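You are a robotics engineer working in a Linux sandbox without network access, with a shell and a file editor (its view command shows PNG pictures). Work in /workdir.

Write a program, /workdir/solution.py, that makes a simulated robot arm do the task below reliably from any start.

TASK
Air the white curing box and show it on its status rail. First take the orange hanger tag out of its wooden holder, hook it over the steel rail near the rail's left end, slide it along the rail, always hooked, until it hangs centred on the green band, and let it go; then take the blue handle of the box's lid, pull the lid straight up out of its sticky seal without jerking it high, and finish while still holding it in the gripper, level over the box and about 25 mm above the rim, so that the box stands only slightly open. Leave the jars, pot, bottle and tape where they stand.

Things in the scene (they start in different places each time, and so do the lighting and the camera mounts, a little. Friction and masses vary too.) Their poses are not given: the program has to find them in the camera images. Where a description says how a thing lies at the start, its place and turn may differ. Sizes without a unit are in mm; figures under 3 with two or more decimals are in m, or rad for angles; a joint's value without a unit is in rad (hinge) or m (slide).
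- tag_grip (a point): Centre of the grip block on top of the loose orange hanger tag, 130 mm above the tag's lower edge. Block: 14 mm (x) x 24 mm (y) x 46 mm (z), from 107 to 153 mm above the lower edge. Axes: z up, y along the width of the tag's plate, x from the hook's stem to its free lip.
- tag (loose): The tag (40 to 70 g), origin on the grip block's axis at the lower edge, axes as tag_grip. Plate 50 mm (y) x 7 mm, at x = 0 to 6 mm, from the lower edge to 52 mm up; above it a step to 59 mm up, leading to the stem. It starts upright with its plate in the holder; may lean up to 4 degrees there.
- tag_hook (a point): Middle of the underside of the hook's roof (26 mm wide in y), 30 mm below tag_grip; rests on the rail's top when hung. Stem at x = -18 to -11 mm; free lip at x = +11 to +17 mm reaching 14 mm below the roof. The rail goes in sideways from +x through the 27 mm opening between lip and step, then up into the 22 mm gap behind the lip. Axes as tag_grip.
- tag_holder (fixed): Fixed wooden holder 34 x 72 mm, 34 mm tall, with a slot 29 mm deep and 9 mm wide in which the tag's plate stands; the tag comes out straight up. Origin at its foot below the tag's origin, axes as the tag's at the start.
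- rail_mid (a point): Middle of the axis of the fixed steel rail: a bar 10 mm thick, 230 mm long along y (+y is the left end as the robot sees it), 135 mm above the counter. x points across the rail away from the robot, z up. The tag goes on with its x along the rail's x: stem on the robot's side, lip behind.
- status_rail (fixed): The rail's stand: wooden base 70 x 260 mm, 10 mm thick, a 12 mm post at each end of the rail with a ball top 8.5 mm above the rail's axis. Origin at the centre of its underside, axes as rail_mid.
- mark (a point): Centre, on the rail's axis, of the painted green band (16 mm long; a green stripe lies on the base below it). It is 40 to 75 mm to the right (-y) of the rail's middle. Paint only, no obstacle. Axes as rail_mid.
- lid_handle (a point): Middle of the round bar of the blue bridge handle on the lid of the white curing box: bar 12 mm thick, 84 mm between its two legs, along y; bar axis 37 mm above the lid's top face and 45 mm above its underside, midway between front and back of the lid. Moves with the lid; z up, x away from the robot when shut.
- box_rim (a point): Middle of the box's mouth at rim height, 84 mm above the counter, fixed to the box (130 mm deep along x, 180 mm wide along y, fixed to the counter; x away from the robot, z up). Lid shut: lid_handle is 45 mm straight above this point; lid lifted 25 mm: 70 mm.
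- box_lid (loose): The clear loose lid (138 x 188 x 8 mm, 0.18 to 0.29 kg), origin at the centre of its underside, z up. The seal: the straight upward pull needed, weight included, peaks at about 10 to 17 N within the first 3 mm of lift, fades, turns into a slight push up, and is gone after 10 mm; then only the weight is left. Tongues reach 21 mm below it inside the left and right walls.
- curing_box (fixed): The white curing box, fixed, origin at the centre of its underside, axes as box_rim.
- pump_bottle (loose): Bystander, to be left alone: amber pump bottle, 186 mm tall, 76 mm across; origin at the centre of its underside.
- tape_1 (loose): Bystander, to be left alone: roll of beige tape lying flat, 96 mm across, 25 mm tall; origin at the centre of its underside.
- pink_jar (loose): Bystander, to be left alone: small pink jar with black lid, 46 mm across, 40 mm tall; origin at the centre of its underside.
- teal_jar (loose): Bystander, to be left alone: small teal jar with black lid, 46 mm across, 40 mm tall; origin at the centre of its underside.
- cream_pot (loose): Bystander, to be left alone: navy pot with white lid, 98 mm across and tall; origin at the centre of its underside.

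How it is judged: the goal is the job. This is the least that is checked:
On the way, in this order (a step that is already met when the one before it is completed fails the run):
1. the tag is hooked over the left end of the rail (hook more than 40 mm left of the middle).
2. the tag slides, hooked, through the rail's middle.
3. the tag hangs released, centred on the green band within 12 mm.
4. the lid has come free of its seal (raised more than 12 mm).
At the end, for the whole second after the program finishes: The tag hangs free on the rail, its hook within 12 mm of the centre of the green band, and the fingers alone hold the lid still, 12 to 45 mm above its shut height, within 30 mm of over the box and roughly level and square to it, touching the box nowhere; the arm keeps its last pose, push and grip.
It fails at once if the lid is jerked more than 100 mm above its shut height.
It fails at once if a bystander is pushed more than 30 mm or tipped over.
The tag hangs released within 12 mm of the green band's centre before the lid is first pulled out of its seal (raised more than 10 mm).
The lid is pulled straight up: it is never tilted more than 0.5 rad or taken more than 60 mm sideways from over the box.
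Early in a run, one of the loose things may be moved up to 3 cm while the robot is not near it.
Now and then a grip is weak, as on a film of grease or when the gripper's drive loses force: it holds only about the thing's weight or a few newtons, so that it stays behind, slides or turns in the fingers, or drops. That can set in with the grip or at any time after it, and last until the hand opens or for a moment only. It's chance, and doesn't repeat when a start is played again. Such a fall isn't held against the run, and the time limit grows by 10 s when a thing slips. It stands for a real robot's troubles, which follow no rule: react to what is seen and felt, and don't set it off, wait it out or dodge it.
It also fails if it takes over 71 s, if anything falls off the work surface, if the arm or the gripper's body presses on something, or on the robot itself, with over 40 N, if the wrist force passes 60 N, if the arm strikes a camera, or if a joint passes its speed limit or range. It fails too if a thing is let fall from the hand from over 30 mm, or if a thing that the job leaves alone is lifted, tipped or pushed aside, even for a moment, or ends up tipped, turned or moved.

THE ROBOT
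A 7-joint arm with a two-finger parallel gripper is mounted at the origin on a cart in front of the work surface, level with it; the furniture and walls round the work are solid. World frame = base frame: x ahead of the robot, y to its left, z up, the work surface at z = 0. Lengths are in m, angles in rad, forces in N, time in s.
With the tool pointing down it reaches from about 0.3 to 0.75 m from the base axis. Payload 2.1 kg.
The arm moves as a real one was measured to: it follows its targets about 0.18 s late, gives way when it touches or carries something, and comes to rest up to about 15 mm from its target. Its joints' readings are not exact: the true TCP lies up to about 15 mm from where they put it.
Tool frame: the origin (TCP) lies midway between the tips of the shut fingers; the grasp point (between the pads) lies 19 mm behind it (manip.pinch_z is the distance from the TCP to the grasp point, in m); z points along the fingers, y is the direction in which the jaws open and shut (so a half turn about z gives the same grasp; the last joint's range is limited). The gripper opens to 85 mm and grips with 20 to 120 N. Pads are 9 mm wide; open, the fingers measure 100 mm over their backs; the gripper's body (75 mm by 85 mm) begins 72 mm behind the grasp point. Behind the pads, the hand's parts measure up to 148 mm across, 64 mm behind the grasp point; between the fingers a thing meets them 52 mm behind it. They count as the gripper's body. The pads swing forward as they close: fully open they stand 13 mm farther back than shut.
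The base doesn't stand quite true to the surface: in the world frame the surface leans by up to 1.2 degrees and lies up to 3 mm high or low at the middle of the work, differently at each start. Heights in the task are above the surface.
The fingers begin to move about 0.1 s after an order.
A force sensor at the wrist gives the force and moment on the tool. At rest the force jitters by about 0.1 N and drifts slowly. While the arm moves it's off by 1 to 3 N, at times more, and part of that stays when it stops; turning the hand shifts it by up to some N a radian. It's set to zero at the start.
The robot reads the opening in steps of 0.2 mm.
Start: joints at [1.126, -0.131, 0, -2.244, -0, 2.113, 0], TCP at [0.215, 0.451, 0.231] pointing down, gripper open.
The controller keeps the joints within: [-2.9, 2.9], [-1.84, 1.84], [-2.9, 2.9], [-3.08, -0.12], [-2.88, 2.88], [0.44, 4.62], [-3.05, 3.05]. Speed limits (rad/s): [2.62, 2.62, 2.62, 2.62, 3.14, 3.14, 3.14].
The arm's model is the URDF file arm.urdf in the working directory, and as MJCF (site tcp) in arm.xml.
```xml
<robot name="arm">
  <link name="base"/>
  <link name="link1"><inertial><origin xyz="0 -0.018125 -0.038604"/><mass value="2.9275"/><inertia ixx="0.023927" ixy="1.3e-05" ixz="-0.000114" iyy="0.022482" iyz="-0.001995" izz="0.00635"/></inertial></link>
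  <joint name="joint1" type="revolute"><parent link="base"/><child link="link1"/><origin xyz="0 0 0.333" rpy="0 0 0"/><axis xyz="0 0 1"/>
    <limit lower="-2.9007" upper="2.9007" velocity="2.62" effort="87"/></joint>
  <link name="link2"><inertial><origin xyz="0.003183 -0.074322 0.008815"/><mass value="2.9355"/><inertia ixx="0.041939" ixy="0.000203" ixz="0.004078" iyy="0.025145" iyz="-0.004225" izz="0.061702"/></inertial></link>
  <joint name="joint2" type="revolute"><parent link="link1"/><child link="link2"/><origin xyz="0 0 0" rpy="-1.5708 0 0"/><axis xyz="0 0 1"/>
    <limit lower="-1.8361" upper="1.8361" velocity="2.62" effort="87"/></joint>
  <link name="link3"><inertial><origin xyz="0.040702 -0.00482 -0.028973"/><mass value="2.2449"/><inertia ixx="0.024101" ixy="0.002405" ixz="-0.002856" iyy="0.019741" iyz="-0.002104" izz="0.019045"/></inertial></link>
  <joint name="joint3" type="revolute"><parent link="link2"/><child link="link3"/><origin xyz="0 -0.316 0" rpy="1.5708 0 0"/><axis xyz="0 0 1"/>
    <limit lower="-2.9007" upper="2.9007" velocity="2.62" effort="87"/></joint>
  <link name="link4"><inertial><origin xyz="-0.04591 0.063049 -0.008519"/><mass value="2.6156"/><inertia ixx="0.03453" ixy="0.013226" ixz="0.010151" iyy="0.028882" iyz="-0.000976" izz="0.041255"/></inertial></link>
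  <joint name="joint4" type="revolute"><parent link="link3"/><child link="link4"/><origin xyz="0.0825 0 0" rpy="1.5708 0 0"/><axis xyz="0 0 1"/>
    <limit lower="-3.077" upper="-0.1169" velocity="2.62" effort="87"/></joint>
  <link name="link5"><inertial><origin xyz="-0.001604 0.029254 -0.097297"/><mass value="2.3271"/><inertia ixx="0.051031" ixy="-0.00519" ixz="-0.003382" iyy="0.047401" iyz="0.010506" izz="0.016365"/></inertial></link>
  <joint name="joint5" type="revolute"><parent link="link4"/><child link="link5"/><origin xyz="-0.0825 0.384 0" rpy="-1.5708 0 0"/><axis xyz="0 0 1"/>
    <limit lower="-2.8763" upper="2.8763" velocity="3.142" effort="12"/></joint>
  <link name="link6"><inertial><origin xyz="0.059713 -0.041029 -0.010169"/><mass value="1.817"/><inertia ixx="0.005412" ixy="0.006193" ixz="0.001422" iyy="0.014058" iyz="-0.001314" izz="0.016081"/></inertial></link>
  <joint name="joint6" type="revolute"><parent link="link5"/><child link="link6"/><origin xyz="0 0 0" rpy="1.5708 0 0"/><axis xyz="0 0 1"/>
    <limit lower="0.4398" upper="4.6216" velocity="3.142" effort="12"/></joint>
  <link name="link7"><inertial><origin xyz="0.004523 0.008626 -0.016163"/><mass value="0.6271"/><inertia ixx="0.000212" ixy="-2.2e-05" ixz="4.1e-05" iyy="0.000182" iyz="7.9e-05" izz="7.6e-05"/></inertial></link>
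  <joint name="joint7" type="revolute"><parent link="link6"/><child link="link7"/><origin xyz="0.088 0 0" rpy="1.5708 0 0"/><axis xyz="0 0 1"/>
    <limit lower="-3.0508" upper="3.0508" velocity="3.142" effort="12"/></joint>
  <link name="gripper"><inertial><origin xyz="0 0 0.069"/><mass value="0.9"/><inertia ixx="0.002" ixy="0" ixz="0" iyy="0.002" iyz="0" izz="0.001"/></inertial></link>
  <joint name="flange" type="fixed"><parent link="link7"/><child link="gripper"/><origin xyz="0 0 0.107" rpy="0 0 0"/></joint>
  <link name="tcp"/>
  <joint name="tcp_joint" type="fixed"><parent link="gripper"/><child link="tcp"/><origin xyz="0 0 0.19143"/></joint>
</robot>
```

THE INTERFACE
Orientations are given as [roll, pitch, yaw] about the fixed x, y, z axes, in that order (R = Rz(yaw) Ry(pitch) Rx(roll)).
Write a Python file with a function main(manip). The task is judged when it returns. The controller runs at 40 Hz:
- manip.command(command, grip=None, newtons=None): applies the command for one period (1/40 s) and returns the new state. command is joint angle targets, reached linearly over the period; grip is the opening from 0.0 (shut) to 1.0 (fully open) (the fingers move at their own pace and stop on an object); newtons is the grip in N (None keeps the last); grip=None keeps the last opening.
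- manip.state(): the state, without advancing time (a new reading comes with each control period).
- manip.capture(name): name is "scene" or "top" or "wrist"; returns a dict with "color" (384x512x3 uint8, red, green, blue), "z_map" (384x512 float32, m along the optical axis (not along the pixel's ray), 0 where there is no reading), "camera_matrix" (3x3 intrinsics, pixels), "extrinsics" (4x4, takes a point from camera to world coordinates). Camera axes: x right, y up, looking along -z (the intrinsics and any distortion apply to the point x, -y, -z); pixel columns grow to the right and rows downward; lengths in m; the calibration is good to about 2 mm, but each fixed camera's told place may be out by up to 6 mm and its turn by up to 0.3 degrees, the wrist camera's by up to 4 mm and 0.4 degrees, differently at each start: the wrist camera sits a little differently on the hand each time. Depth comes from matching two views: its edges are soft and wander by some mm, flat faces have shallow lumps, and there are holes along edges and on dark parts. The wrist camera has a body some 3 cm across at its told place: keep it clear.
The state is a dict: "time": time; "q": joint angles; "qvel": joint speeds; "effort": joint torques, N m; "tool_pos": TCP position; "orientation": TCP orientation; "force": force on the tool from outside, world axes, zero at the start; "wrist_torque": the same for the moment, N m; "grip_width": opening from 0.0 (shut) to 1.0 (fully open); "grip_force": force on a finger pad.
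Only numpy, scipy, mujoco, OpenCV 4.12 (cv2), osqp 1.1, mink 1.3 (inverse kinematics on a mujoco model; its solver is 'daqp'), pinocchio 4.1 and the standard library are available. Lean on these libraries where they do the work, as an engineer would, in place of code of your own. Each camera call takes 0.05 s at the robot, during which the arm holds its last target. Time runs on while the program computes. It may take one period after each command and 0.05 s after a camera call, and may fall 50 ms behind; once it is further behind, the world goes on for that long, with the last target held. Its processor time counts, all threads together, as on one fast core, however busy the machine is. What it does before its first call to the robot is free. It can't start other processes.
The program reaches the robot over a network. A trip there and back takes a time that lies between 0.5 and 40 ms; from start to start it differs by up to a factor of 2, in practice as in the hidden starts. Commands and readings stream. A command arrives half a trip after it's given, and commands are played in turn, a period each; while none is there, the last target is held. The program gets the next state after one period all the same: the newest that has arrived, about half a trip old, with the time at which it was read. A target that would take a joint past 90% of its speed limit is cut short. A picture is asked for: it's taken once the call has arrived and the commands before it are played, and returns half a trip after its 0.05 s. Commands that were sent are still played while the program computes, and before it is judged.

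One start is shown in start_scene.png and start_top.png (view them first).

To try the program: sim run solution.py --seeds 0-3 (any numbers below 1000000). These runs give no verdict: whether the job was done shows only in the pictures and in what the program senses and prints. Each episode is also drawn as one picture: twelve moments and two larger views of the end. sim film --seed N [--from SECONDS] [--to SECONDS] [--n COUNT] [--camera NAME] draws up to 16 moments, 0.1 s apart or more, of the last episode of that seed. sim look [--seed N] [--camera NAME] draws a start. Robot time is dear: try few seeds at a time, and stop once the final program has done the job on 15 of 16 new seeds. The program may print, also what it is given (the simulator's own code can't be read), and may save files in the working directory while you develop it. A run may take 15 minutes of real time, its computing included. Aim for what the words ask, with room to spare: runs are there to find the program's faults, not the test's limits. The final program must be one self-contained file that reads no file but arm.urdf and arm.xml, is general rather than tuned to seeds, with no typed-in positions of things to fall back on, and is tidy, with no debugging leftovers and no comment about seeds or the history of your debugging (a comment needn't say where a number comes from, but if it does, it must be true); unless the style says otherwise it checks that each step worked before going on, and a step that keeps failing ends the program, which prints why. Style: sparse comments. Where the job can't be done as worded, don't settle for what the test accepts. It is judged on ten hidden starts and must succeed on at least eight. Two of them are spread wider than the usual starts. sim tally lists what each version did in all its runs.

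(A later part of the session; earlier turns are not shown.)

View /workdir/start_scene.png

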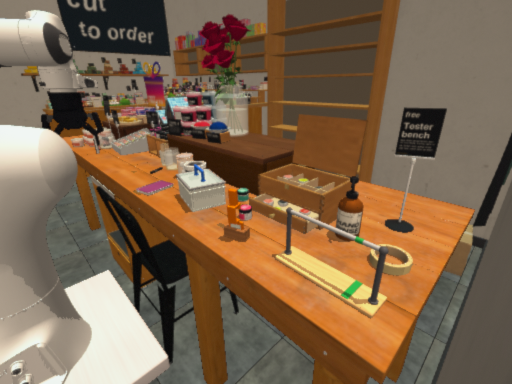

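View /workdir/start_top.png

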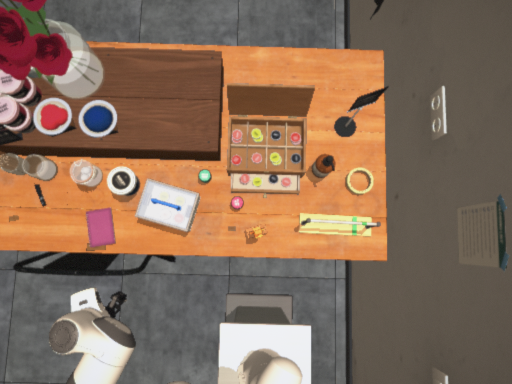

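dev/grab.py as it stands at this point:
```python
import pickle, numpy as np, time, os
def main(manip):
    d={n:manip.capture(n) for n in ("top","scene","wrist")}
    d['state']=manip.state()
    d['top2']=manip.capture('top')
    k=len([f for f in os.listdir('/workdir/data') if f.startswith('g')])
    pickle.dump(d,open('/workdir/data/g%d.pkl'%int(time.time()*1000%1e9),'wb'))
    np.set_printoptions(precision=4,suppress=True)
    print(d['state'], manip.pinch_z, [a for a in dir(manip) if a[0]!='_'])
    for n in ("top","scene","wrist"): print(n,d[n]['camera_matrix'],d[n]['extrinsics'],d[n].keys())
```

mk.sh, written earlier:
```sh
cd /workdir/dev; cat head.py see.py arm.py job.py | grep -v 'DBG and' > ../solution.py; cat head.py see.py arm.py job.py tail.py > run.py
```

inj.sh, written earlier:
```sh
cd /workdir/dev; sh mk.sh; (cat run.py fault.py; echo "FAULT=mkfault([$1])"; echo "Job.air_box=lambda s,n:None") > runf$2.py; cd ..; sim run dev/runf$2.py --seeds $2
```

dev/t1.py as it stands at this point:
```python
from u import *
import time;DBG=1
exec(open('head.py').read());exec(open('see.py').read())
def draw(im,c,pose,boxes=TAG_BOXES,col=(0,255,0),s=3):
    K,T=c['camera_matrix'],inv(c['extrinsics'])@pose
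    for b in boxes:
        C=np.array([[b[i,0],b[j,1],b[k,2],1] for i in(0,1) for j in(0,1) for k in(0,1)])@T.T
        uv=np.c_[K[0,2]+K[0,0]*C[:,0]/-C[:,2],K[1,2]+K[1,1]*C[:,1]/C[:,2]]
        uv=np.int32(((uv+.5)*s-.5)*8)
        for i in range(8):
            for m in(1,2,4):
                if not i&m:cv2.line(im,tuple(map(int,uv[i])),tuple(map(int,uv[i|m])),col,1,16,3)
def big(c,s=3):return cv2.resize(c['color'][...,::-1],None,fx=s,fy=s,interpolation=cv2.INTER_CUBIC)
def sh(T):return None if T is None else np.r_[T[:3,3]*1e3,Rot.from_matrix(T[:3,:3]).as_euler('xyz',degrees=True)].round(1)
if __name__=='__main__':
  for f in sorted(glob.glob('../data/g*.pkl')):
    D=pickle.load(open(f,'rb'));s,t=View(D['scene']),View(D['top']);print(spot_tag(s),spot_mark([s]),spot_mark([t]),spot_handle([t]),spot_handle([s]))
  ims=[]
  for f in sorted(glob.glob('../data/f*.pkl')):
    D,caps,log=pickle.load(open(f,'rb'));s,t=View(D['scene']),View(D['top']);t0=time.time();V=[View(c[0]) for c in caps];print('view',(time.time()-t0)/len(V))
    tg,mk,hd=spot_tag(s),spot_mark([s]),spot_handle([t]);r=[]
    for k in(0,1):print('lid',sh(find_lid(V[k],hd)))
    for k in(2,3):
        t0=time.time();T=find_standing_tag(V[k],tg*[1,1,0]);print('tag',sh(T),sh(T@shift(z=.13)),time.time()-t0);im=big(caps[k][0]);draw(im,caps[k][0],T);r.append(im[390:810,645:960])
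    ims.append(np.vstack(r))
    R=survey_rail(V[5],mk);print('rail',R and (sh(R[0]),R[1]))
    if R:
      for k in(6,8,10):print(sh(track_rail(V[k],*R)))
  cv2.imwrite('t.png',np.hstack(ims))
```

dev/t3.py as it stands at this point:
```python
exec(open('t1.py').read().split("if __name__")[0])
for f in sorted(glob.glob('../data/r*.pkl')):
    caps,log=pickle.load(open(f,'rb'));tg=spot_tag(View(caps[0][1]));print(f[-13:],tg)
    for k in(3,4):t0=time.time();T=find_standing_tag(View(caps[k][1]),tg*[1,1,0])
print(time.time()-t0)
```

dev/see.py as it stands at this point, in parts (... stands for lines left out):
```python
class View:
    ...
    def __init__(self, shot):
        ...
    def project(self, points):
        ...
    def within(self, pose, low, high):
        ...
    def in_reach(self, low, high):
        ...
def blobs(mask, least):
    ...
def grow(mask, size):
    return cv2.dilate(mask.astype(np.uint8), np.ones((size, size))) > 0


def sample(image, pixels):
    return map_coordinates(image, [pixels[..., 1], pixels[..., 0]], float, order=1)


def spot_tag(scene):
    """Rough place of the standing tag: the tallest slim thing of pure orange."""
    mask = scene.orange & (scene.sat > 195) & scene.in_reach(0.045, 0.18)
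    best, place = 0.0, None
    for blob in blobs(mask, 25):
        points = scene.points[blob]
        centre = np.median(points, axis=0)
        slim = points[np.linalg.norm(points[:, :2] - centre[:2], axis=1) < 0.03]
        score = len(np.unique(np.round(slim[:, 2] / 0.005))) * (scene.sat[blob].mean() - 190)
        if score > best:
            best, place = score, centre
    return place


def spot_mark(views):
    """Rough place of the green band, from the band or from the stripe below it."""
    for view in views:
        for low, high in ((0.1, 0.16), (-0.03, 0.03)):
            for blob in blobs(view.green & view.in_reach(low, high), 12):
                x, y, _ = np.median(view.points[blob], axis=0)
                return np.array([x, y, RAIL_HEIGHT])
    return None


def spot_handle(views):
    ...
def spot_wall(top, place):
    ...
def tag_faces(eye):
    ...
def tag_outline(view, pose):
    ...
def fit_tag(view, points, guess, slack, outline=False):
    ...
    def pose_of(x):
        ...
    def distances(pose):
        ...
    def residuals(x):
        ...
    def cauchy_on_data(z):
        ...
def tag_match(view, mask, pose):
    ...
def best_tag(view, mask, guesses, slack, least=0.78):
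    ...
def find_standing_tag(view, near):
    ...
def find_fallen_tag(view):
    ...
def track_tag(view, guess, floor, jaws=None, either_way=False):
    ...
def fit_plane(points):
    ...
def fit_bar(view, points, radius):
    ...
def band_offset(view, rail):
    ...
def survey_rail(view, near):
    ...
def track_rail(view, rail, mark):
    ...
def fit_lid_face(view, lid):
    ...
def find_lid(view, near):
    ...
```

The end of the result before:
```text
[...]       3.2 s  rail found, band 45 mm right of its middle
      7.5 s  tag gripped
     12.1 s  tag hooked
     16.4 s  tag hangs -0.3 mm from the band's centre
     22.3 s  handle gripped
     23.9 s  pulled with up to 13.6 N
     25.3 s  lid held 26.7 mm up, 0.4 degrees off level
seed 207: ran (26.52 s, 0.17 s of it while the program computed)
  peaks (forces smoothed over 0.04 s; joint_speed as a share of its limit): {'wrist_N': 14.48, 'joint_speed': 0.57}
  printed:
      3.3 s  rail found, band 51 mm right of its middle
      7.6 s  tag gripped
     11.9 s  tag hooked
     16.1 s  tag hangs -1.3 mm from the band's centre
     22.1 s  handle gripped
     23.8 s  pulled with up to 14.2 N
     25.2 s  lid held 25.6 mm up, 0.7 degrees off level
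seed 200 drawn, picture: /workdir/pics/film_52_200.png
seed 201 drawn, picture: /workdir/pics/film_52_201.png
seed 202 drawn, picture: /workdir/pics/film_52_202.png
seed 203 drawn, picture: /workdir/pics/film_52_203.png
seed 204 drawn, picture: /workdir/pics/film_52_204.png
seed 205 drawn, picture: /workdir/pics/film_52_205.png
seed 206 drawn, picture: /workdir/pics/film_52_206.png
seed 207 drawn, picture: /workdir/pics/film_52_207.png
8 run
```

```bash
cd /workdir; sim run solution.py --seeds 208-215; python3 - <<'E'
import cv2,glob,numpy as np
for j,rg in enumerate((range(200,208),range(208,216))):
    t=[]
    for s in rg:
        im=cv2.imread(sorted(glob.glob('pics/film_*_%d.png'%s))[-1])
        a=cv2.resize(im[470:660,980:1180],(450,428),interpolation=cv2.INTER_CUBIC);b=cv2.resize(im[800:1010,720:1120],(450,236))
        cv2.putText(a,str(s),(5,25),0,.8,(255,255,255),2);t.append(np.vstack([a,b]))
    cv2.imwrite('dev/e%d.png'%j,np.vstack([np.hstack(t[:4]),np.hstack(t[4:])]))
E
```

View /workdir/dev/e0.png

View /workdir/dev/e1.png

```text
seed 208: ran (27.37 s, 0.21 s of it while the program computed)
  peaks (forces smoothed over 0.04 s; joint_speed as a share of its limit): {'wrist_N': 13.48, 'joint_speed': 0.59}
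  printed:
      3.3 s  rail found, band 49 mm right of its middle
      7.5 s  tag gripped
     12.6 s  tag hooked
     17.0 s  tag hangs -0.9 mm from the band's centre
     23.1 s  handle gripped
     24.8 s  pulled with up to 14.1 N
     26.0 s  lid held 26.2 mm up, 0.4 degrees off level
seed 209: ran (26.58 s, 0.33 s of it while the program computed)
  peaks (forces smoothed over 0.04 s; joint_speed as a share of its limit): {'wrist_N': 14.7, 'joint_speed': 0.57}
  printed:
      3.2 s  rail found, band 44 mm right of its middle
      7.5 s  tag gripped
     11.9 s  tag hooked
     16.2 s  tag hangs -0.8 mm from the band's centre
     22.1 s  handle gripped
     23.9 s  pulled with up to 14.8 N
     25.2 s  lid held 25.6 mm up, 0.4 degrees off level
seed 210: ran (10.5 s, 0.76 s of it while the program computed)
  peaks (forces smoothed over 0.04 s; joint_speed as a share of its limit): {'wrist_N': 7.51, 'joint_speed': 0.57}
  printed:
      3.2 s  rail found, band 41 mm right of its middle
    Stopped: the wrist camera can't find the tag.
seed 211: ran (27.37 s, 0.23 s of it while the program computed)
  peaks (forces smoothed over 0.04 s; joint_speed as a share of its limit): {'wrist_N': 13.9, 'joint_speed': 0.57}
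  printed:
      3.2 s  rail found, band 56 mm right of its middle
      7.8 s  tag gripped
     12.5 s  tag hooked
     17.0 s  tag hangs -0.4 mm from the band's centre
     23.0 s  handle gripped
     24.7 s  pulled with up to 14.2 N
     26.0 s  lid held 25.8 mm up, 0.5 degrees off level
seed 212: ran (26.76 s, 0.39 s of it while the program computed)
  peaks (forces smoothed over 0.04 s; joint_speed as a share of its limit): {'wrist_N': 13.61, 'joint_speed': 0.6}
  printed:
      3.2 s  rail found, band 55 mm right of its middle
      7.5 s  tag gripped
     12.2 s  tag hooked
     16.7 s  tag hangs -0.4 mm from the band's centre
     22.4 s  handle gripped
     24.1 s  pulled with up to 13.6 N
     25.4 s  lid held 26.8 mm up, 0.2 degrees off level
seed 213: ran (27.12 s, 0.37 s of it while the program computed)
  peaks (forces smoothed over 0.04 s; joint_speed as a share of its limit): {'wrist_N': 14.26, 'joint_speed': 0.58}
  printed:
      3.3 s  rail found, band 62 mm right of its middle
      7.8 s  tag gripped
     12.5 s  tag hooked
     16.9 s  tag hangs -1.2 mm from the band's centre
     22.7 s  handle gripped
     24.5 s  pulled with up to 15.0 N
     25.8 s  lid held 25.9 mm up, 0.4 degrees off level
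seed 214: ran (26.97 s, 0.3 s of it while the program computed)
  peaks (forces smoothed over 0.04 s; joint_speed as a share of its limit): {'wrist_N': 14.18, 'joint_speed': 0.64}
  printed:
      3.2 s  rail found, band 45 mm right of its middle
      7.5 s  tag gripped
     12.6 s  tag hooked
     16.8 s  tag hangs -0.7 mm from the band's centre
     22.6 s  handle gripped
     24.3 s  pulled with up to 15.1 N
     25.6 s  lid held 25.6 mm up, 0.4 degrees off level
seed 215: ran (26.92 s, 0.21 s of it while the program computed)
  peaks (forces smoothed over 0.04 s; joint_speed as a share of its limit): {'wrist_N': 13.83, 'joint_speed': 0.59}
  printed:
      3.1 s  rail found, band 64 mm right of its middle
      7.8 s  tag gripped
     12.5 s  tag hooked
     16.9 s  tag hangs -0.1 mm from the band's centre
     22.6 s  handle gripped
     24.3 s  pulled with up to 13.9 N
     25.6 s  lid held 26.6 mm up, 0.3 degrees off level
seed 208 drawn, picture: /workdir/pics/film_60_208.png
seed 209 drawn, picture: /workdir/pics/film_60_209.png
seed 210 drawn, picture: /workdir/pics/film_60_210.png
seed 211 drawn, picture: /workdir/pics/film_60_211.png
seed 212 drawn, picture: /workdir/pics/film_60_212.png
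seed 213 drawn, picture: /workdir/pics/film_60_213.png
seed 214 drawn, picture: /workdir/pics/film_60_214.png
seed 215 drawn, picture: /workdir/pics/film_60_215.png
8 run
```

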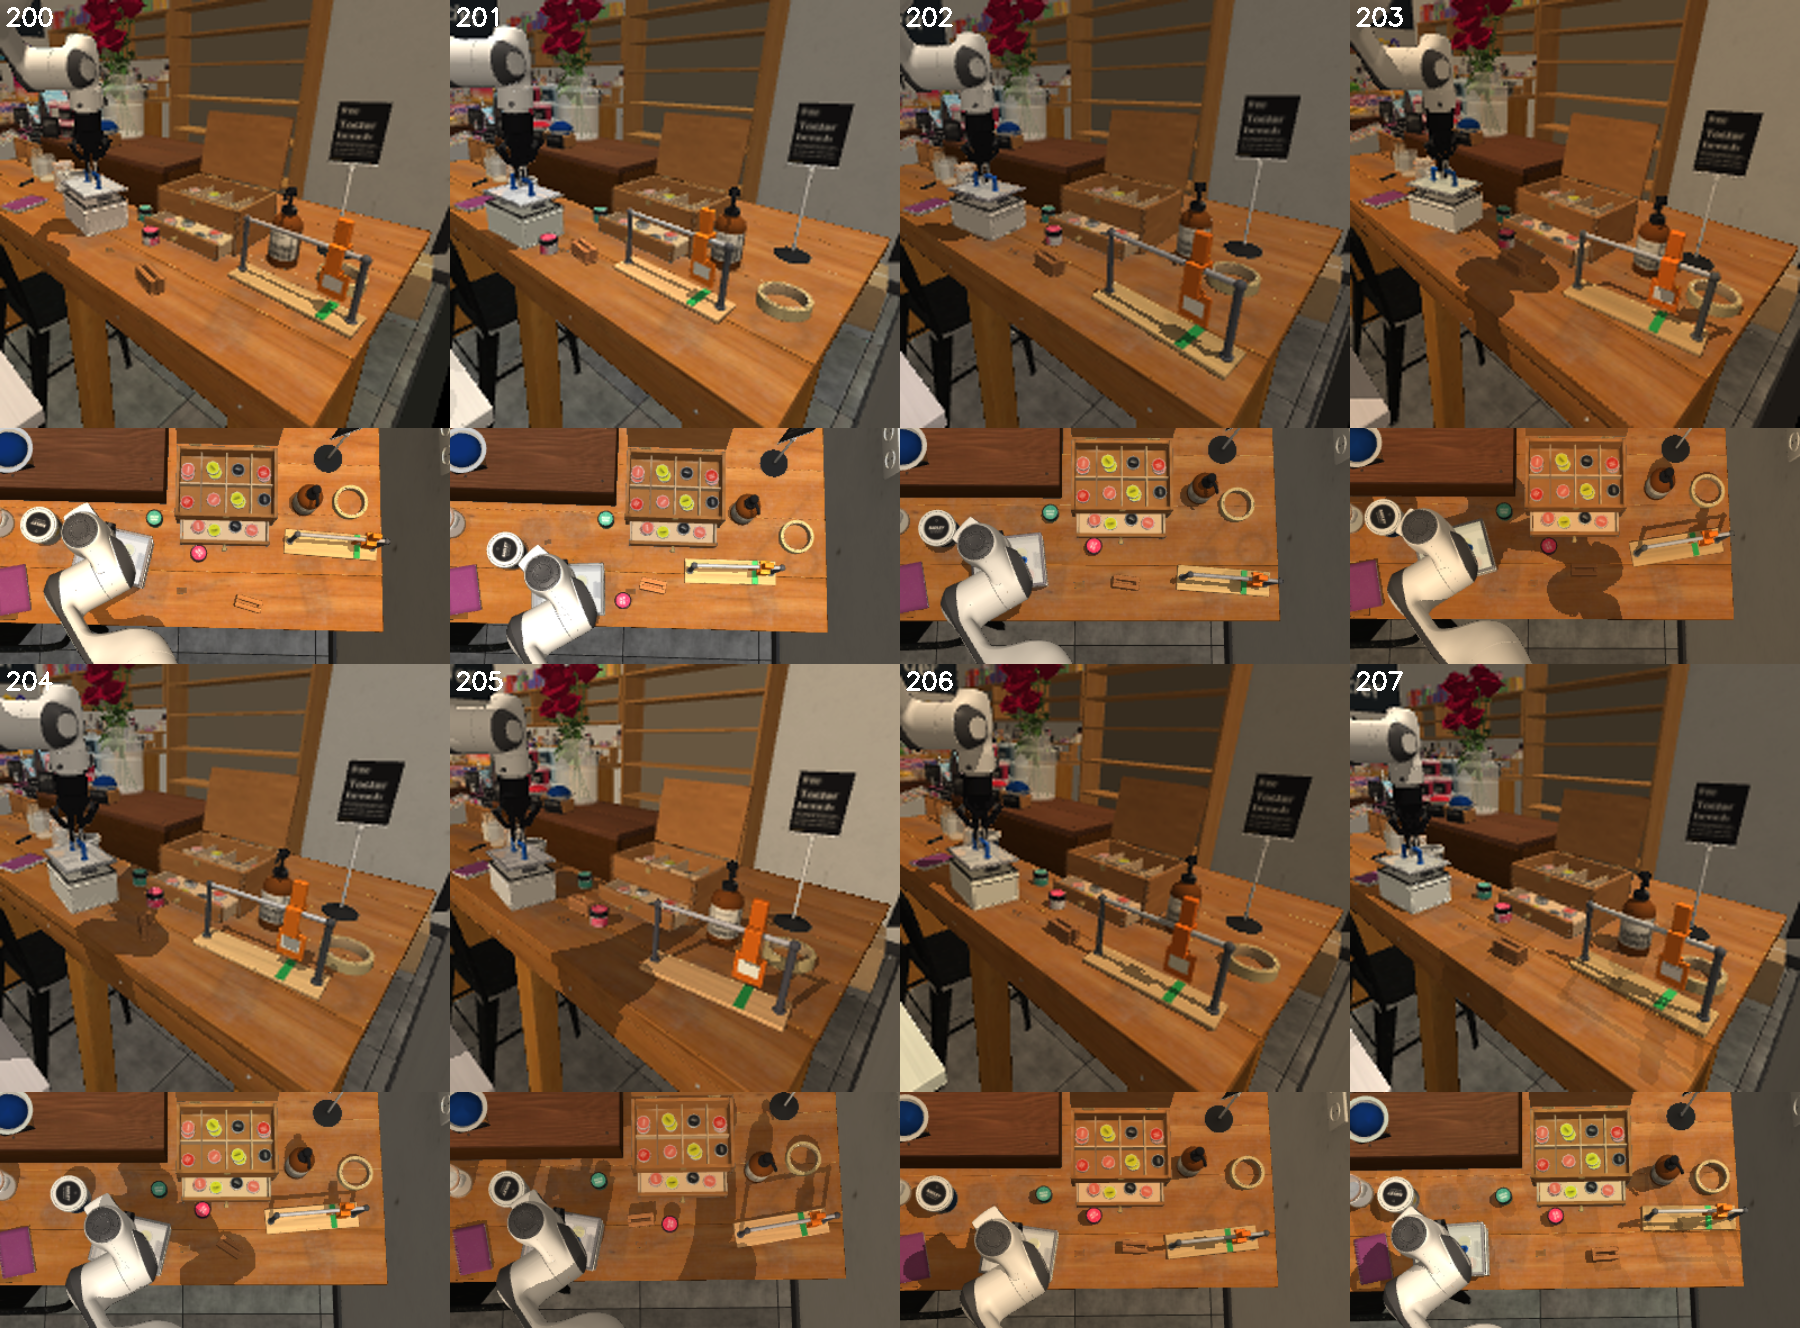

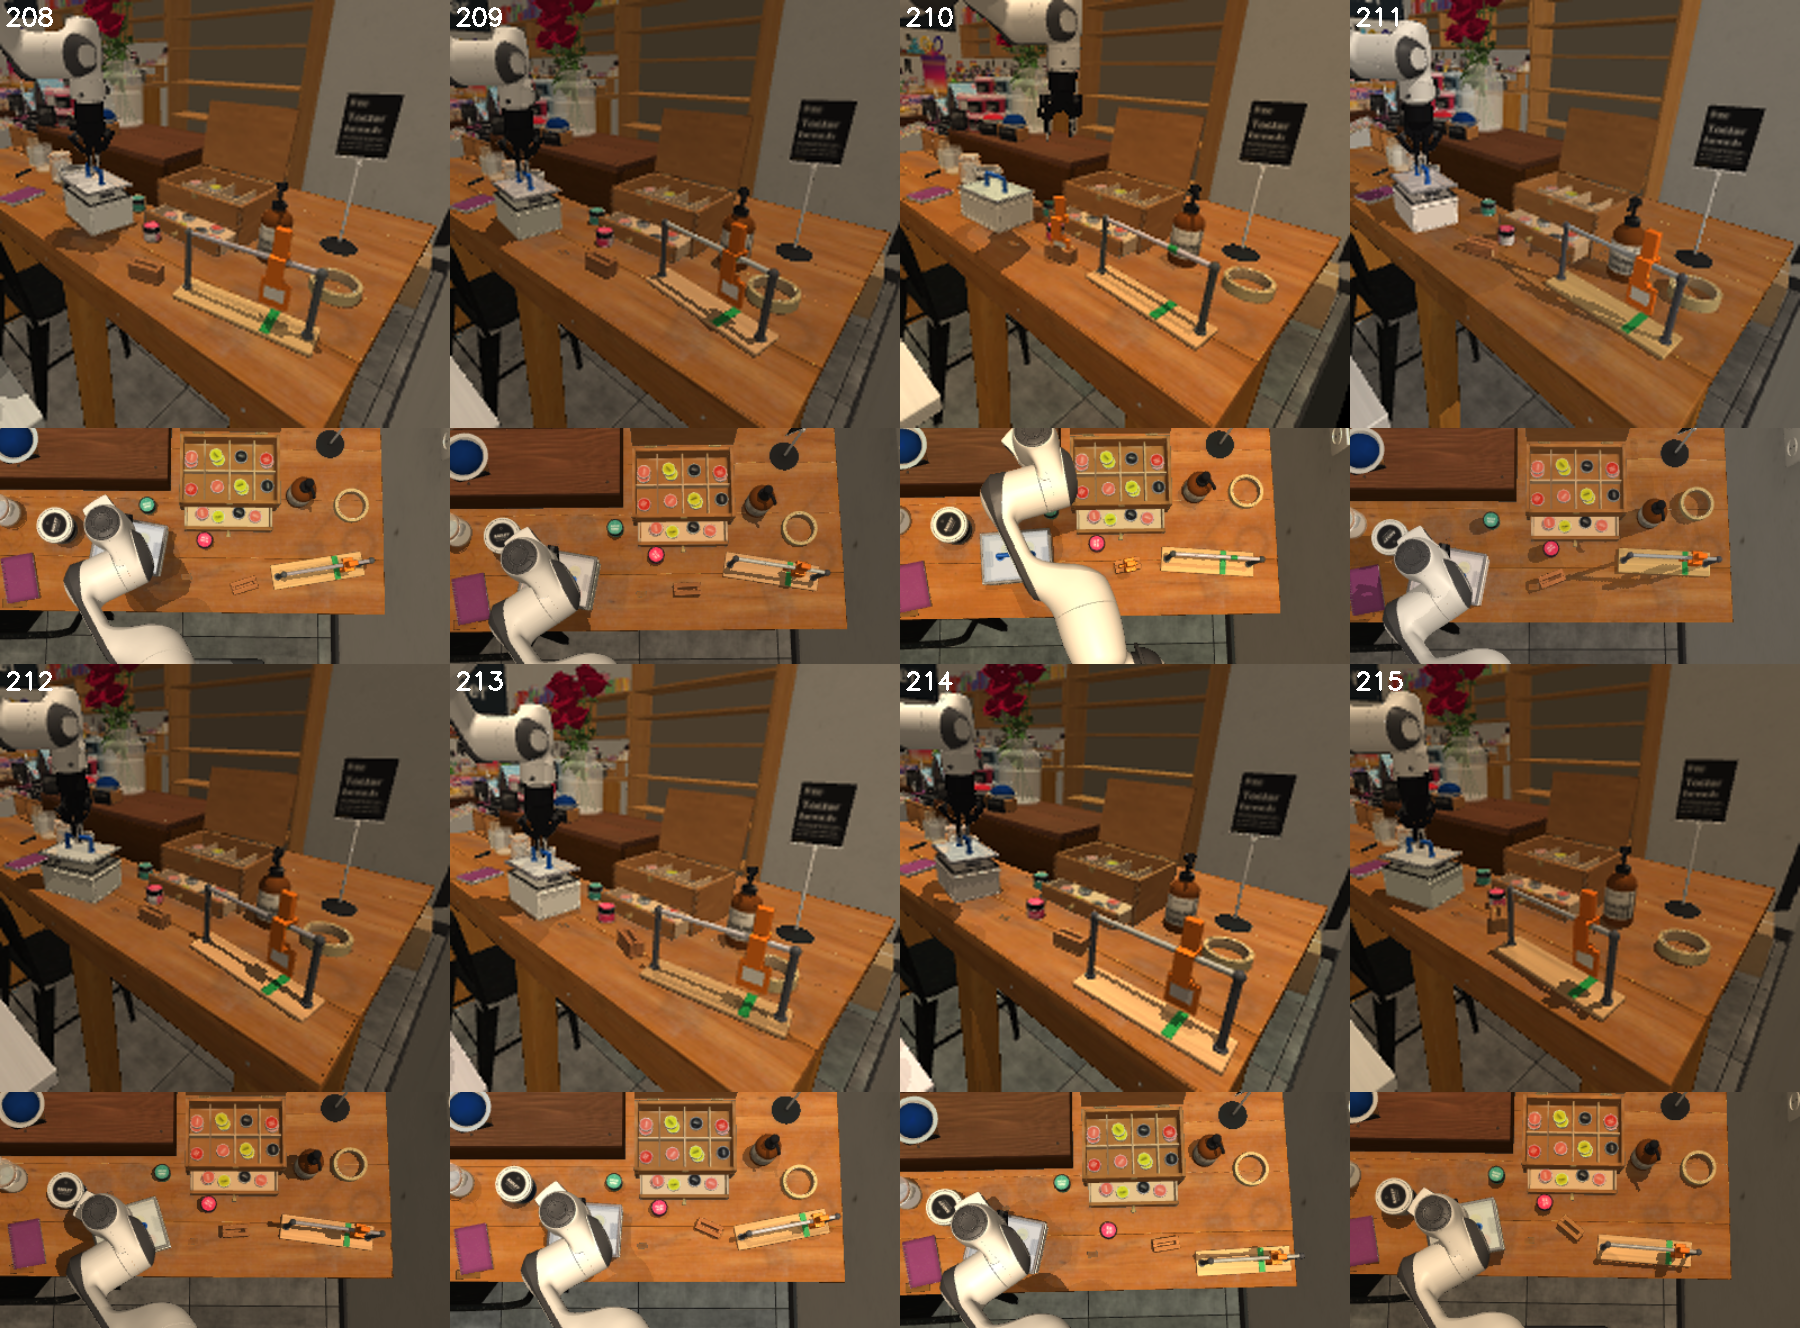

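```bash
cd /workdir; sim run dev/grab.py --seeds 210 >/dev/null; cd dev; cat > t5.py <<'E'
exec(open('t1.py').read().split("if __name__")[0])
S=[(lambda D:(D['scene'],D['top']))(pickle.load(open(f,'rb'))) for f in sorted(glob.glob('../data/g*.pkl'))][::-1]
S+=[(lambda c:(c[0][1],c[1][1]))(pickle.load(open(f,'rb'))[0]) for f in sorted(glob.glob('../data/r*.pkl'))[6:]]
if __name__=='__main__':
  for sc,tp in S:
    scene=View(sc);top=View(tp);mask = scene.orange & (scene.sat > 195) & scene.in_reach(0.045, 0.18);o=[]
    for blob in blobs(mask,25)[:4]:
        p=scene.points[blob];c=np.median(p,0);slim=p[np.linalg.norm(p[:, :2] - c[:2], axis=1) < 0.03]
        P=top.points[top.valid];r=np.linalg.norm(P[:,:2]-c[:2],axis=1);ring=P[(r>.035)&(r<.06),2]
        o.append('(%.2f %.2f n%d h%d s%d v%d ring%.2f)'%(*c[:2],blob.sum(),len(np.unique(np.round(slim[:,2]/.005))),scene.sat[blob].mean(),scene.val[blob].mean(),np.mean(ring>.06)))
    print(*o)
  sc=S[0][0];v=View(sc);im=sc['color'][...,::-1].copy();m=v.orange&(v.sat>195)&v.in_reach(.045,.18);i2=im.copy();i2[m]=(255,0,255)
  cv2.imwrite('t.png',cv2.resize(np.hstack([im[120:300,150:420],i2[120:300,150:420]]),None,fx=3,fy=3,interpolation=0))
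E
python3 t5.py
```

View /workdir/dev/t.png

```text
(0.72 0.27 n755 h21 s209 v66 ring0.53) (0.50 -0.01 n259 h24 s250 v194 ring0.00) (0.71 -0.21 n247 h7 s215 v126 ring0.12)
(0.44 -0.09 n403 h25 s228 v185 ring0.00) (0.73 -0.21 n208 h6 s204 v140 ring0.19)
(0.73 0.27 n691 h20 s208 v57 ring0.59) (0.73 -0.20 n248 h7 s216 v128 ring0.10) (0.45 0.14 n235 h22 s244 v175 ring0.00)
(0.54 -0.07 n309 h24 s220 v212 ring0.00)
(0.71 -0.23 n237 h6 s203 v132 ring0.18) (0.51 -0.09 n153 h15 s240 v202 ring0.00) (0.72 0.30 n60 h12 s199 v66 ring0.54) (0.76 0.18 n56 h6 s200 v64 ring0.71)
(0.72 0.28 n367 h20 s200 v69 ring0.54) (0.68 -0.21 n237 h7 s205 v130 ring0.20) (0.46 0.08 n216 h23 s241 v214 ring0.00)
(0.72 0.27 n676 h20 s203 v68 ring0.56) (0.45 0.05 n256 h24 s245 v211 ring0.01) (0.70 -0.20 n146 h6 s210 v139 ring0.29)
(0.48 -0.05 n211 h23 s226 v193 ring0.00) (0.72 -0.21 n85 h6 s203 v145 ring0.15) (0.73 -0.24 n80 h6 s202 v143 ring0.26)
(0.42 -0.02 n265 h23 s230 v222 ring0.00) (0.73 -0.22 n68 h5 s201 v178 ring0.28) (0.72 -0.20 n62 h5 s202 v174 ring0.12)
(0.72 0.28 n745 h20 s209 v50 ring0.52) (0.51 -0.05 n329 h24 s243 v165 ring0.01) (0.73 -0.22 n252 h6 s212 v100 ring0.19)
(0.51 -0.03 n324 h24 s232 v203 ring0.00) (0.69 -0.21 n120 h5 s202 v145 ring0.22) (0.69 -0.18 n34 h3 s199 v130 ring0.16)
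(0.43 -0.05 n373 h24 s230 v216 ring0.00) (0.70 -0.21 n154 h6 s201 v149 ring0.19)
(0.72 0.27 n668 h18 s204 v65 ring0.58) (0.68 -0.22 n265 h7 s207 v102 ring0.19) (0.51 -0.02 n245 h22 s239 v183 ring0.00)
(0.42 -0.06 n358 h23 s242 v169 ring0.00) (0.69 -0.20 n250 h7 s210 v116 ring0.23)
(0.72 0.27 n488 h20 s201 v62 ring0.53) (0.43 -0.01 n267 h24 s241 v205 ring0.00) (0.70 -0.23 n251 h7 s205 v119 ring0.25)
(0.73 0.27 n712 h21 s208 v47 ring0.54) (0.73 -0.20 n235 h7 s211 v109 ring0.23) (0.45 -0.07 n140 h17 s245 v200 ring0.00) (0.45 -0.08 n90 h7 s238 v194 ring0.00)
(0.44 0.07 n268 h24 s221 v215 ring0.00) (0.72 -0.21 n65 h6 s200 v165 ring0.14)
(0.72 0.27 n622 h19 s204 v62 ring0.57) (0.46 -0.06 n293 h23 s240 v185 ring0.00) (0.72 -0.23 n247 h7 s207 v110 ring0.23)
(0.72 0.27 n670 h20 s209 v52 ring0.62) (0.69 -0.23 n263 h8 s213 v108 ring0.19) (0.50 0.15 n185 h22 s244 v174 ring0.00)
(0.47 0.11 n216 h22 s208 v214 ring0.00) (0.71 -0.21 n29 h3 s197 v176 ring0.14)
(0.41 -0.03 n349 h23 s220 v192 ring0.00) (0.70 -0.19 n47 h4 s198 v153 ring0.25)
(0.73 0.28 n516 h18 s201 v72 ring0.60) (0.67 -0.21 n270 h7 s208 v144 ring0.15) (0.52 -0.03 n269 h22 s243 v217 ring0.00)
(0.72 0.27 n788 h21 s207 v59 ring0.56) (0.70 -0.21 n273 h7 s212 v119 ring0.24) (0.50 -0.06 n221 h23 s241 v196 ring0.00)
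(0.73 0.26 n564 h20 s202 v80 ring0.65) (0.52 -0.06 n316 h24 s247 v228 ring0.00) (0.69 -0.20 n255 h7 s209 v144 ring0.23)
(0.72 0.27 n657 h19 s203 v60 ring0.56) (0.47 -0.03 n248 h22 s241 v185 ring0.00) (0.69 -0.20 n237 h7 s210 v130 ring0.32)
(0.73 0.27 n493 h19 s201 v61 ring0.60) (0.49 0.02 n275 h22 s241 v193 ring0.00) (0.68 -0.23 n273 h7 s206 v114 ring0.14)
```

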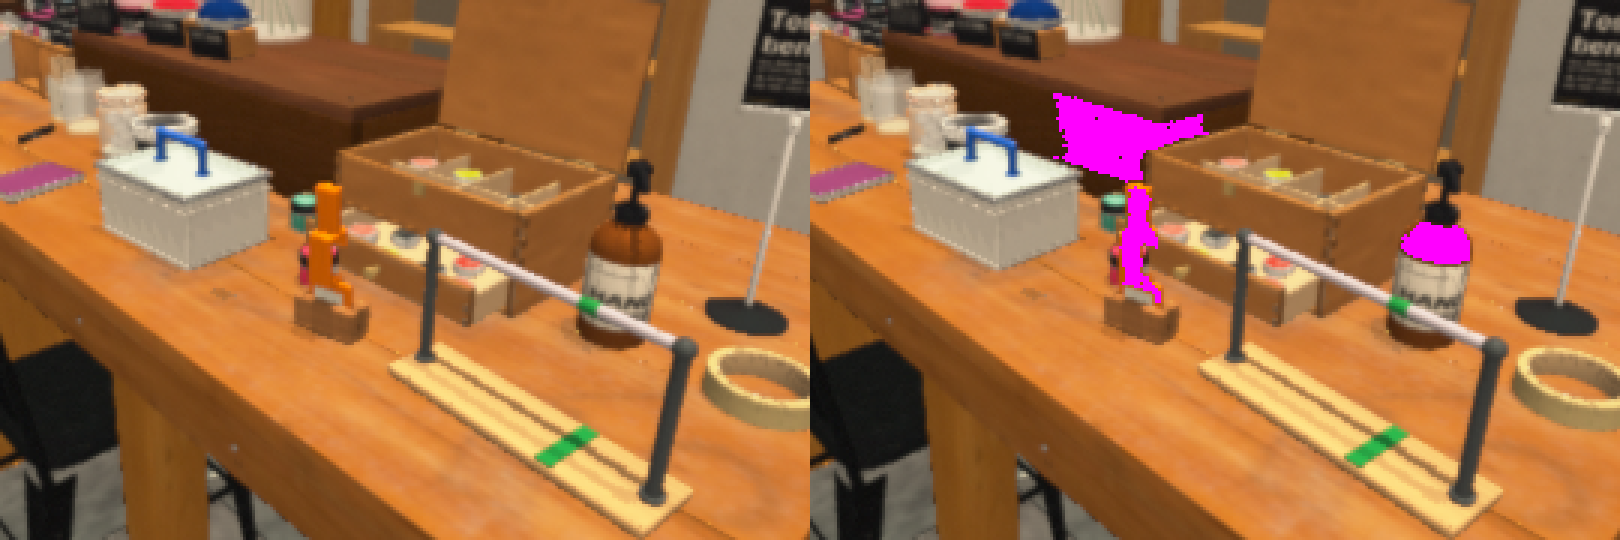

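```bash
cd /workdir/dev; python3 - <<'E'
s=open('see.py').read()
a=s.index("def spot_tag");b=s.index("def spot_mark")
s=s[:a]+'''def spot_tag(scene):
    """Rough place of the standing tag: the tallest slim column of bright, pure orange."""
    mask = scene.orange & (scene.sat > 185) & (scene.val > 100) & scene.in_reach(0.045, 0.18)
    points, purity = scene.points[mask], (scene.sat[mask] - 170.0) * scene.val[mask]
    best, place = 0.0, None
    for centre in thin(points, 200):
        distance = np.linalg.norm(points[:, :2] - centre[:2], axis=1)
        column = distance < 0.025
        levels = len(np.unique(np.round(points[column, 2] / 0.005)))
        score = levels * purity[column].mean() * column.sum() / np.sum(distance < 0.06)
        DBG and ALL.append((score,centre))
        if score > best:
            best, place = score, np.median(points[column], axis=0)
    return place


'''+s[b:]
open('see.py','w').write(s)
E
cat > t6.py <<'E'
exec(open('t5.py').read().split("if __name__=='__main__':\n  for sc")[0])
for sc,tp in S:
    o=[]
    for g in(1,.7,1.25):
        c=dict(sc,color=np.clip(sc['color']*g,0,255).astype(np.uint8)) if g!=1 else sc
        ALL=[];p=spot_tag(View(c));b=max(a[0] for a in ALL);r=max([a[0] for a in ALL if np.linalg.norm(a[1][:2]-p[:2])>.07]+[0]);o+=[p[:2].round(3),round(r/b,2)]
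    print(*o,spot_handle([View(tp)]) is not None)
E
sed -i 's/np.clip(sc\[.color.\]\*g/np.clip(sc["color"]*float(g)/' t6.py; python3 t6.py; echo "ALL=[]" >> tail.py; sh mk.sh
```

```text
[ 0.501 -0.009] 0.1 [ 0.501 -0.008] 0.06 [ 0.501 -0.008] 0.1 True
[ 0.444 -0.087] 0.1 [ 0.444 -0.087] 0.08 [ 0.444 -0.087] 0.11 True
[0.445 0.137] 0.14 [0.445 0.137] 0.1 [0.445 0.137] 0.13 True
[ 0.537 -0.072] 0.06 [ 0.537 -0.073] 0.06 [ 0.537 -0.072] 0.07 True
[ 0.506 -0.09 ] 0.1 [ 0.506 -0.09 ] 0.06 [ 0.506 -0.091] 0.11 True
[0.463 0.078] 0.08 [0.463 0.078] 0.09 [0.463 0.078] 0.09 True
[0.45  0.048] 0.09 [0.45  0.048] 0.1 [0.45  0.048] 0.09 True
[ 0.475 -0.052] 0.1 [ 0.475 -0.052] 0.08 [ 0.475 -0.053] 0.12 True
[ 0.419 -0.02 ] 0.1 [ 0.419 -0.021] 0.09 [ 0.419 -0.022] 0.11 True
[ 0.508 -0.051] 0.08 [ 0.508 -0.051] 0.09 [ 0.508 -0.051] 0.1 True
[ 0.509 -0.03 ] 0.07 [ 0.509 -0.03 ] 0.06 [ 0.509 -0.03 ] 0.08 True
[ 0.433 -0.054] 0.12 [ 0.433 -0.054] 0.12 [ 0.433 -0.054] 0.11 True
[ 0.509 -0.017] 0.07 [ 0.509 -0.017] 0.02 [ 0.509 -0.017] 0.08 True
[ 0.421 -0.063] 0.08 [ 0.424 -0.064] 0.06 [ 0.421 -0.063] 0.11 True
[ 0.425 -0.014] 0.08 [ 0.425 -0.014] 0.09 [ 0.425 -0.014] 0.08 True
[ 0.45  -0.074] 0.12 [ 0.45  -0.075] 0.09 [ 0.45  -0.075] 0.12 True
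[0.441 0.065] 0.07 [0.441 0.065] 0.1 [0.44  0.065] 0.08 True
[ 0.456 -0.066] 0.09 [ 0.456 -0.065] 0.05 [ 0.456 -0.066] 0.09 True
[0.501 0.146] 0.11 [0.501 0.146] 0.08 [0.501 0.146] 0.11 True
[0.475 0.106] 0.11 [0.475 0.106] 0.08 [0.475 0.106] 0.12 True
[ 0.408 -0.027] 0.1 [ 0.408 -0.027] 0.06 [ 0.407 -0.027] 0.1 True
[ 0.518 -0.029] 0.11 [ 0.518 -0.029] 0.1 [ 0.519 -0.03 ] 0.12 True
[ 0.498 -0.058] 0.1 [ 0.498 -0.058] 0.12 [ 0.497 -0.058] 0.1 True
[ 0.525 -0.064] 0.09 [ 0.525 -0.064] 0.08 [ 0.525 -0.064] 0.1 True
[ 0.471 -0.026] 0.12 [ 0.471 -0.027] 0.09 [ 0.471 -0.027] 0.13 True
[0.485 0.022] 0.09 [0.485 0.022] 0.06 [0.485 0.022] 0.09 True
```

```bash
cd /workdir; (sim run solution.py --seeds 210 > dev/a.txt & sh dev/inj.sh 1.7 22 > dev/b.txt; wait); cat dev/a.txt; grep -v "^       " dev/b.txt; sim run solution.py --seeds 300-307 > dev/f1.txt; grep -vE "drawn|printed|rail found" dev/f1.txt
```

```text
seed 210: ran (37.18 s, 0.2 s of it while the program computed)
  peaks (forces smoothed over 0.04 s; joint_speed as a share of its limit): {'wrist_N': 13.69, 'joint_speed': 0.57}
  printed:
      3.2 s  rail found, band 41 mm right of its middle
      7.3 s  tag gripped
     11.9 s  tag hooked
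     11.9 s  the grip is weak
     15.7 s  the grip is weak
     19.4 s  the grip is weak
     23.1 s  tag gripped
     27.1 s  tag hangs -1.4 mm from the band's centre
     32.8 s  handle gripped
     34.5 s  pulled with up to 13.5 N
     35.9 s  lid held 26.9 mm up, 0.2 degrees off level
seed 210 drawn, picture: /workdir/pics/film_62_210.png
1 run
seed 22: ran (20.02 s, 1.07 s of it while the program computed)
  peaks (forces smoothed over 0.04 s; joint_speed as a share of its limit): {'wrist_N': 2.94, 'joint_speed': 0.57}
  printed:
    Traceback (most recent call last):
      File "/workdir/dev/runf22.py", line 886, in pick_up_tag
      File "/workdir/dev/runf22.py", line 878, in plan_pick_up
    program.Failed: the tag has fallen where the hand can't reach it
      3.3 s  rail found, band 45 mm right of its middle
      8.3 s  tag gripped
     10.9 s  the tag has left the fingers
     12.3 s  looking for the tag
      File "/workdir/dev/runf22.py", line 886, in pick_up_tag
      File "/workdir/dev/runf22.py", line 878, in plan_pick_up
    program.Failed: the tag has fallen where the hand can't reach it
    
    /workdir/data/r219810557.pkl
seed 22 drawn, picture: /workdir/pics/film_63_22.png
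1 run
seed 300: ran (26.88 s, 0.32 s of it while the program computed)
  peaks (forces smoothed over 0.04 s; joint_speed as a share of its limit): {'wrist_N': 14.56, 'joint_speed': 0.6}
      7.8 s  tag gripped
     12.1 s  tag hooked
     16.5 s  tag hangs -0.5 mm from the band's centre
     22.4 s  handle gripped
     24.2 s  pulled with up to 14.7 N
     25.6 s  lid held 26.1 mm up, 0.2 degrees off level
seed 301: ran (24.34 s, 1.22 s of it while the program computed)
  peaks (forces smoothed over 0.04 s; joint_speed as a share of its limit): {'wrist_N': 2.31, 'joint_speed': 0.59}
      7.9 s  tag gripped
     13.0 s  tag hooked
     17.7 s  tag hangs -0.8 mm from the band's centre
    Stopped: the wrist camera can't find the lid's handle.
seed 302: ran (28.75 s, 0.37 s of it while the program computed)
  peaks (forces smoothed over 0.04 s; joint_speed as a share of its limit): {'wrist_N': 14.44, 'joint_speed': 0.57}
      7.6 s  tag gripped
     12.3 s  tag hooked
     16.6 s  tag hangs +0.0 mm from the band's centre
     24.3 s  handle gripped
     26.0 s  pulled with up to 14.7 N
     27.4 s  lid held 25.4 mm up, 0.2 degrees off level
seed 303: ran (32.63 s, 0.27 s of it while the program computed)
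  peaks (forces smoothed over 0.04 s; joint_speed as a share of its limit): {'wrist_N': 13.89, 'joint_speed': 0.59}
      7.8 s  tag gripped
     12.4 s  tag hooked
     17.0 s  tag hangs -1.2 mm from the band's centre
     22.8 s  the grip is weak
     28.3 s  handle gripped
     30.0 s  pulled with up to 12.4 N
     31.3 s  lid held 25.9 mm up, 0.6 degrees off level
seed 304: ran (28.25 s, 0.35 s of it while the program computed)
  peaks (forces smoothed over 0.04 s; joint_speed as a share of its limit): {'wrist_N': 12.89, 'joint_speed': 0.61}
      8.1 s  tag gripped
     12.7 s  tag hooked
     17.1 s  tag hangs -0.4 mm from the band's centre
     23.7 s  handle gripped
     25.3 s  pulled with up to 12.5 N
     26.9 s  lid held 26.7 mm up, 0.4 degrees off level
seed 305: ran (26.17 s, 0.25 s of it while the program computed)
  peaks (forces smoothed over 0.04 s; joint_speed as a share of its limit): {'wrist_N': 13.45, 'joint_speed': 0.56}
      7.6 s  tag gripped
     11.8 s  tag hooked
     15.9 s  tag hangs -0.3 mm from the band's centre
     21.9 s  handle gripped
     23.5 s  pulled with up to 13.8 N
     24.9 s  lid held 26.4 mm up, 0.3 degrees off level
seed 306: ran (27.08 s, 0.46 s of it while the program computed)
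  peaks (forces smoothed over 0.04 s; joint_speed as a share of its limit): {'wrist_N': 13.78, 'joint_speed': 0.6}
      7.7 s  tag gripped
     12.2 s  tag hooked
     16.7 s  tag hangs -0.3 mm from the band's centre
     22.8 s  handle gripped
     24.5 s  pulled with up to 14.3 N
     25.8 s  lid held 26.4 mm up, 0.1 degrees off level
seed 307: ran (30.49 s, 0.27 s of it while the program computed)
  peaks (forces smoothed over 0.04 s; joint_speed as a share of its limit): {'wrist_N': 13.76, 'joint_speed': 0.57}
      7.5 s  the grip is weak
     11.3 s  tag gripped
     15.7 s  tag hooked
     20.0 s  tag hangs -1.0 mm from the band's centre
     25.9 s  handle gripped
     27.6 s  pulled with up to 13.4 N
     29.2 s  lid held 26.7 mm up, 0.3 degrees off level
8 run
```

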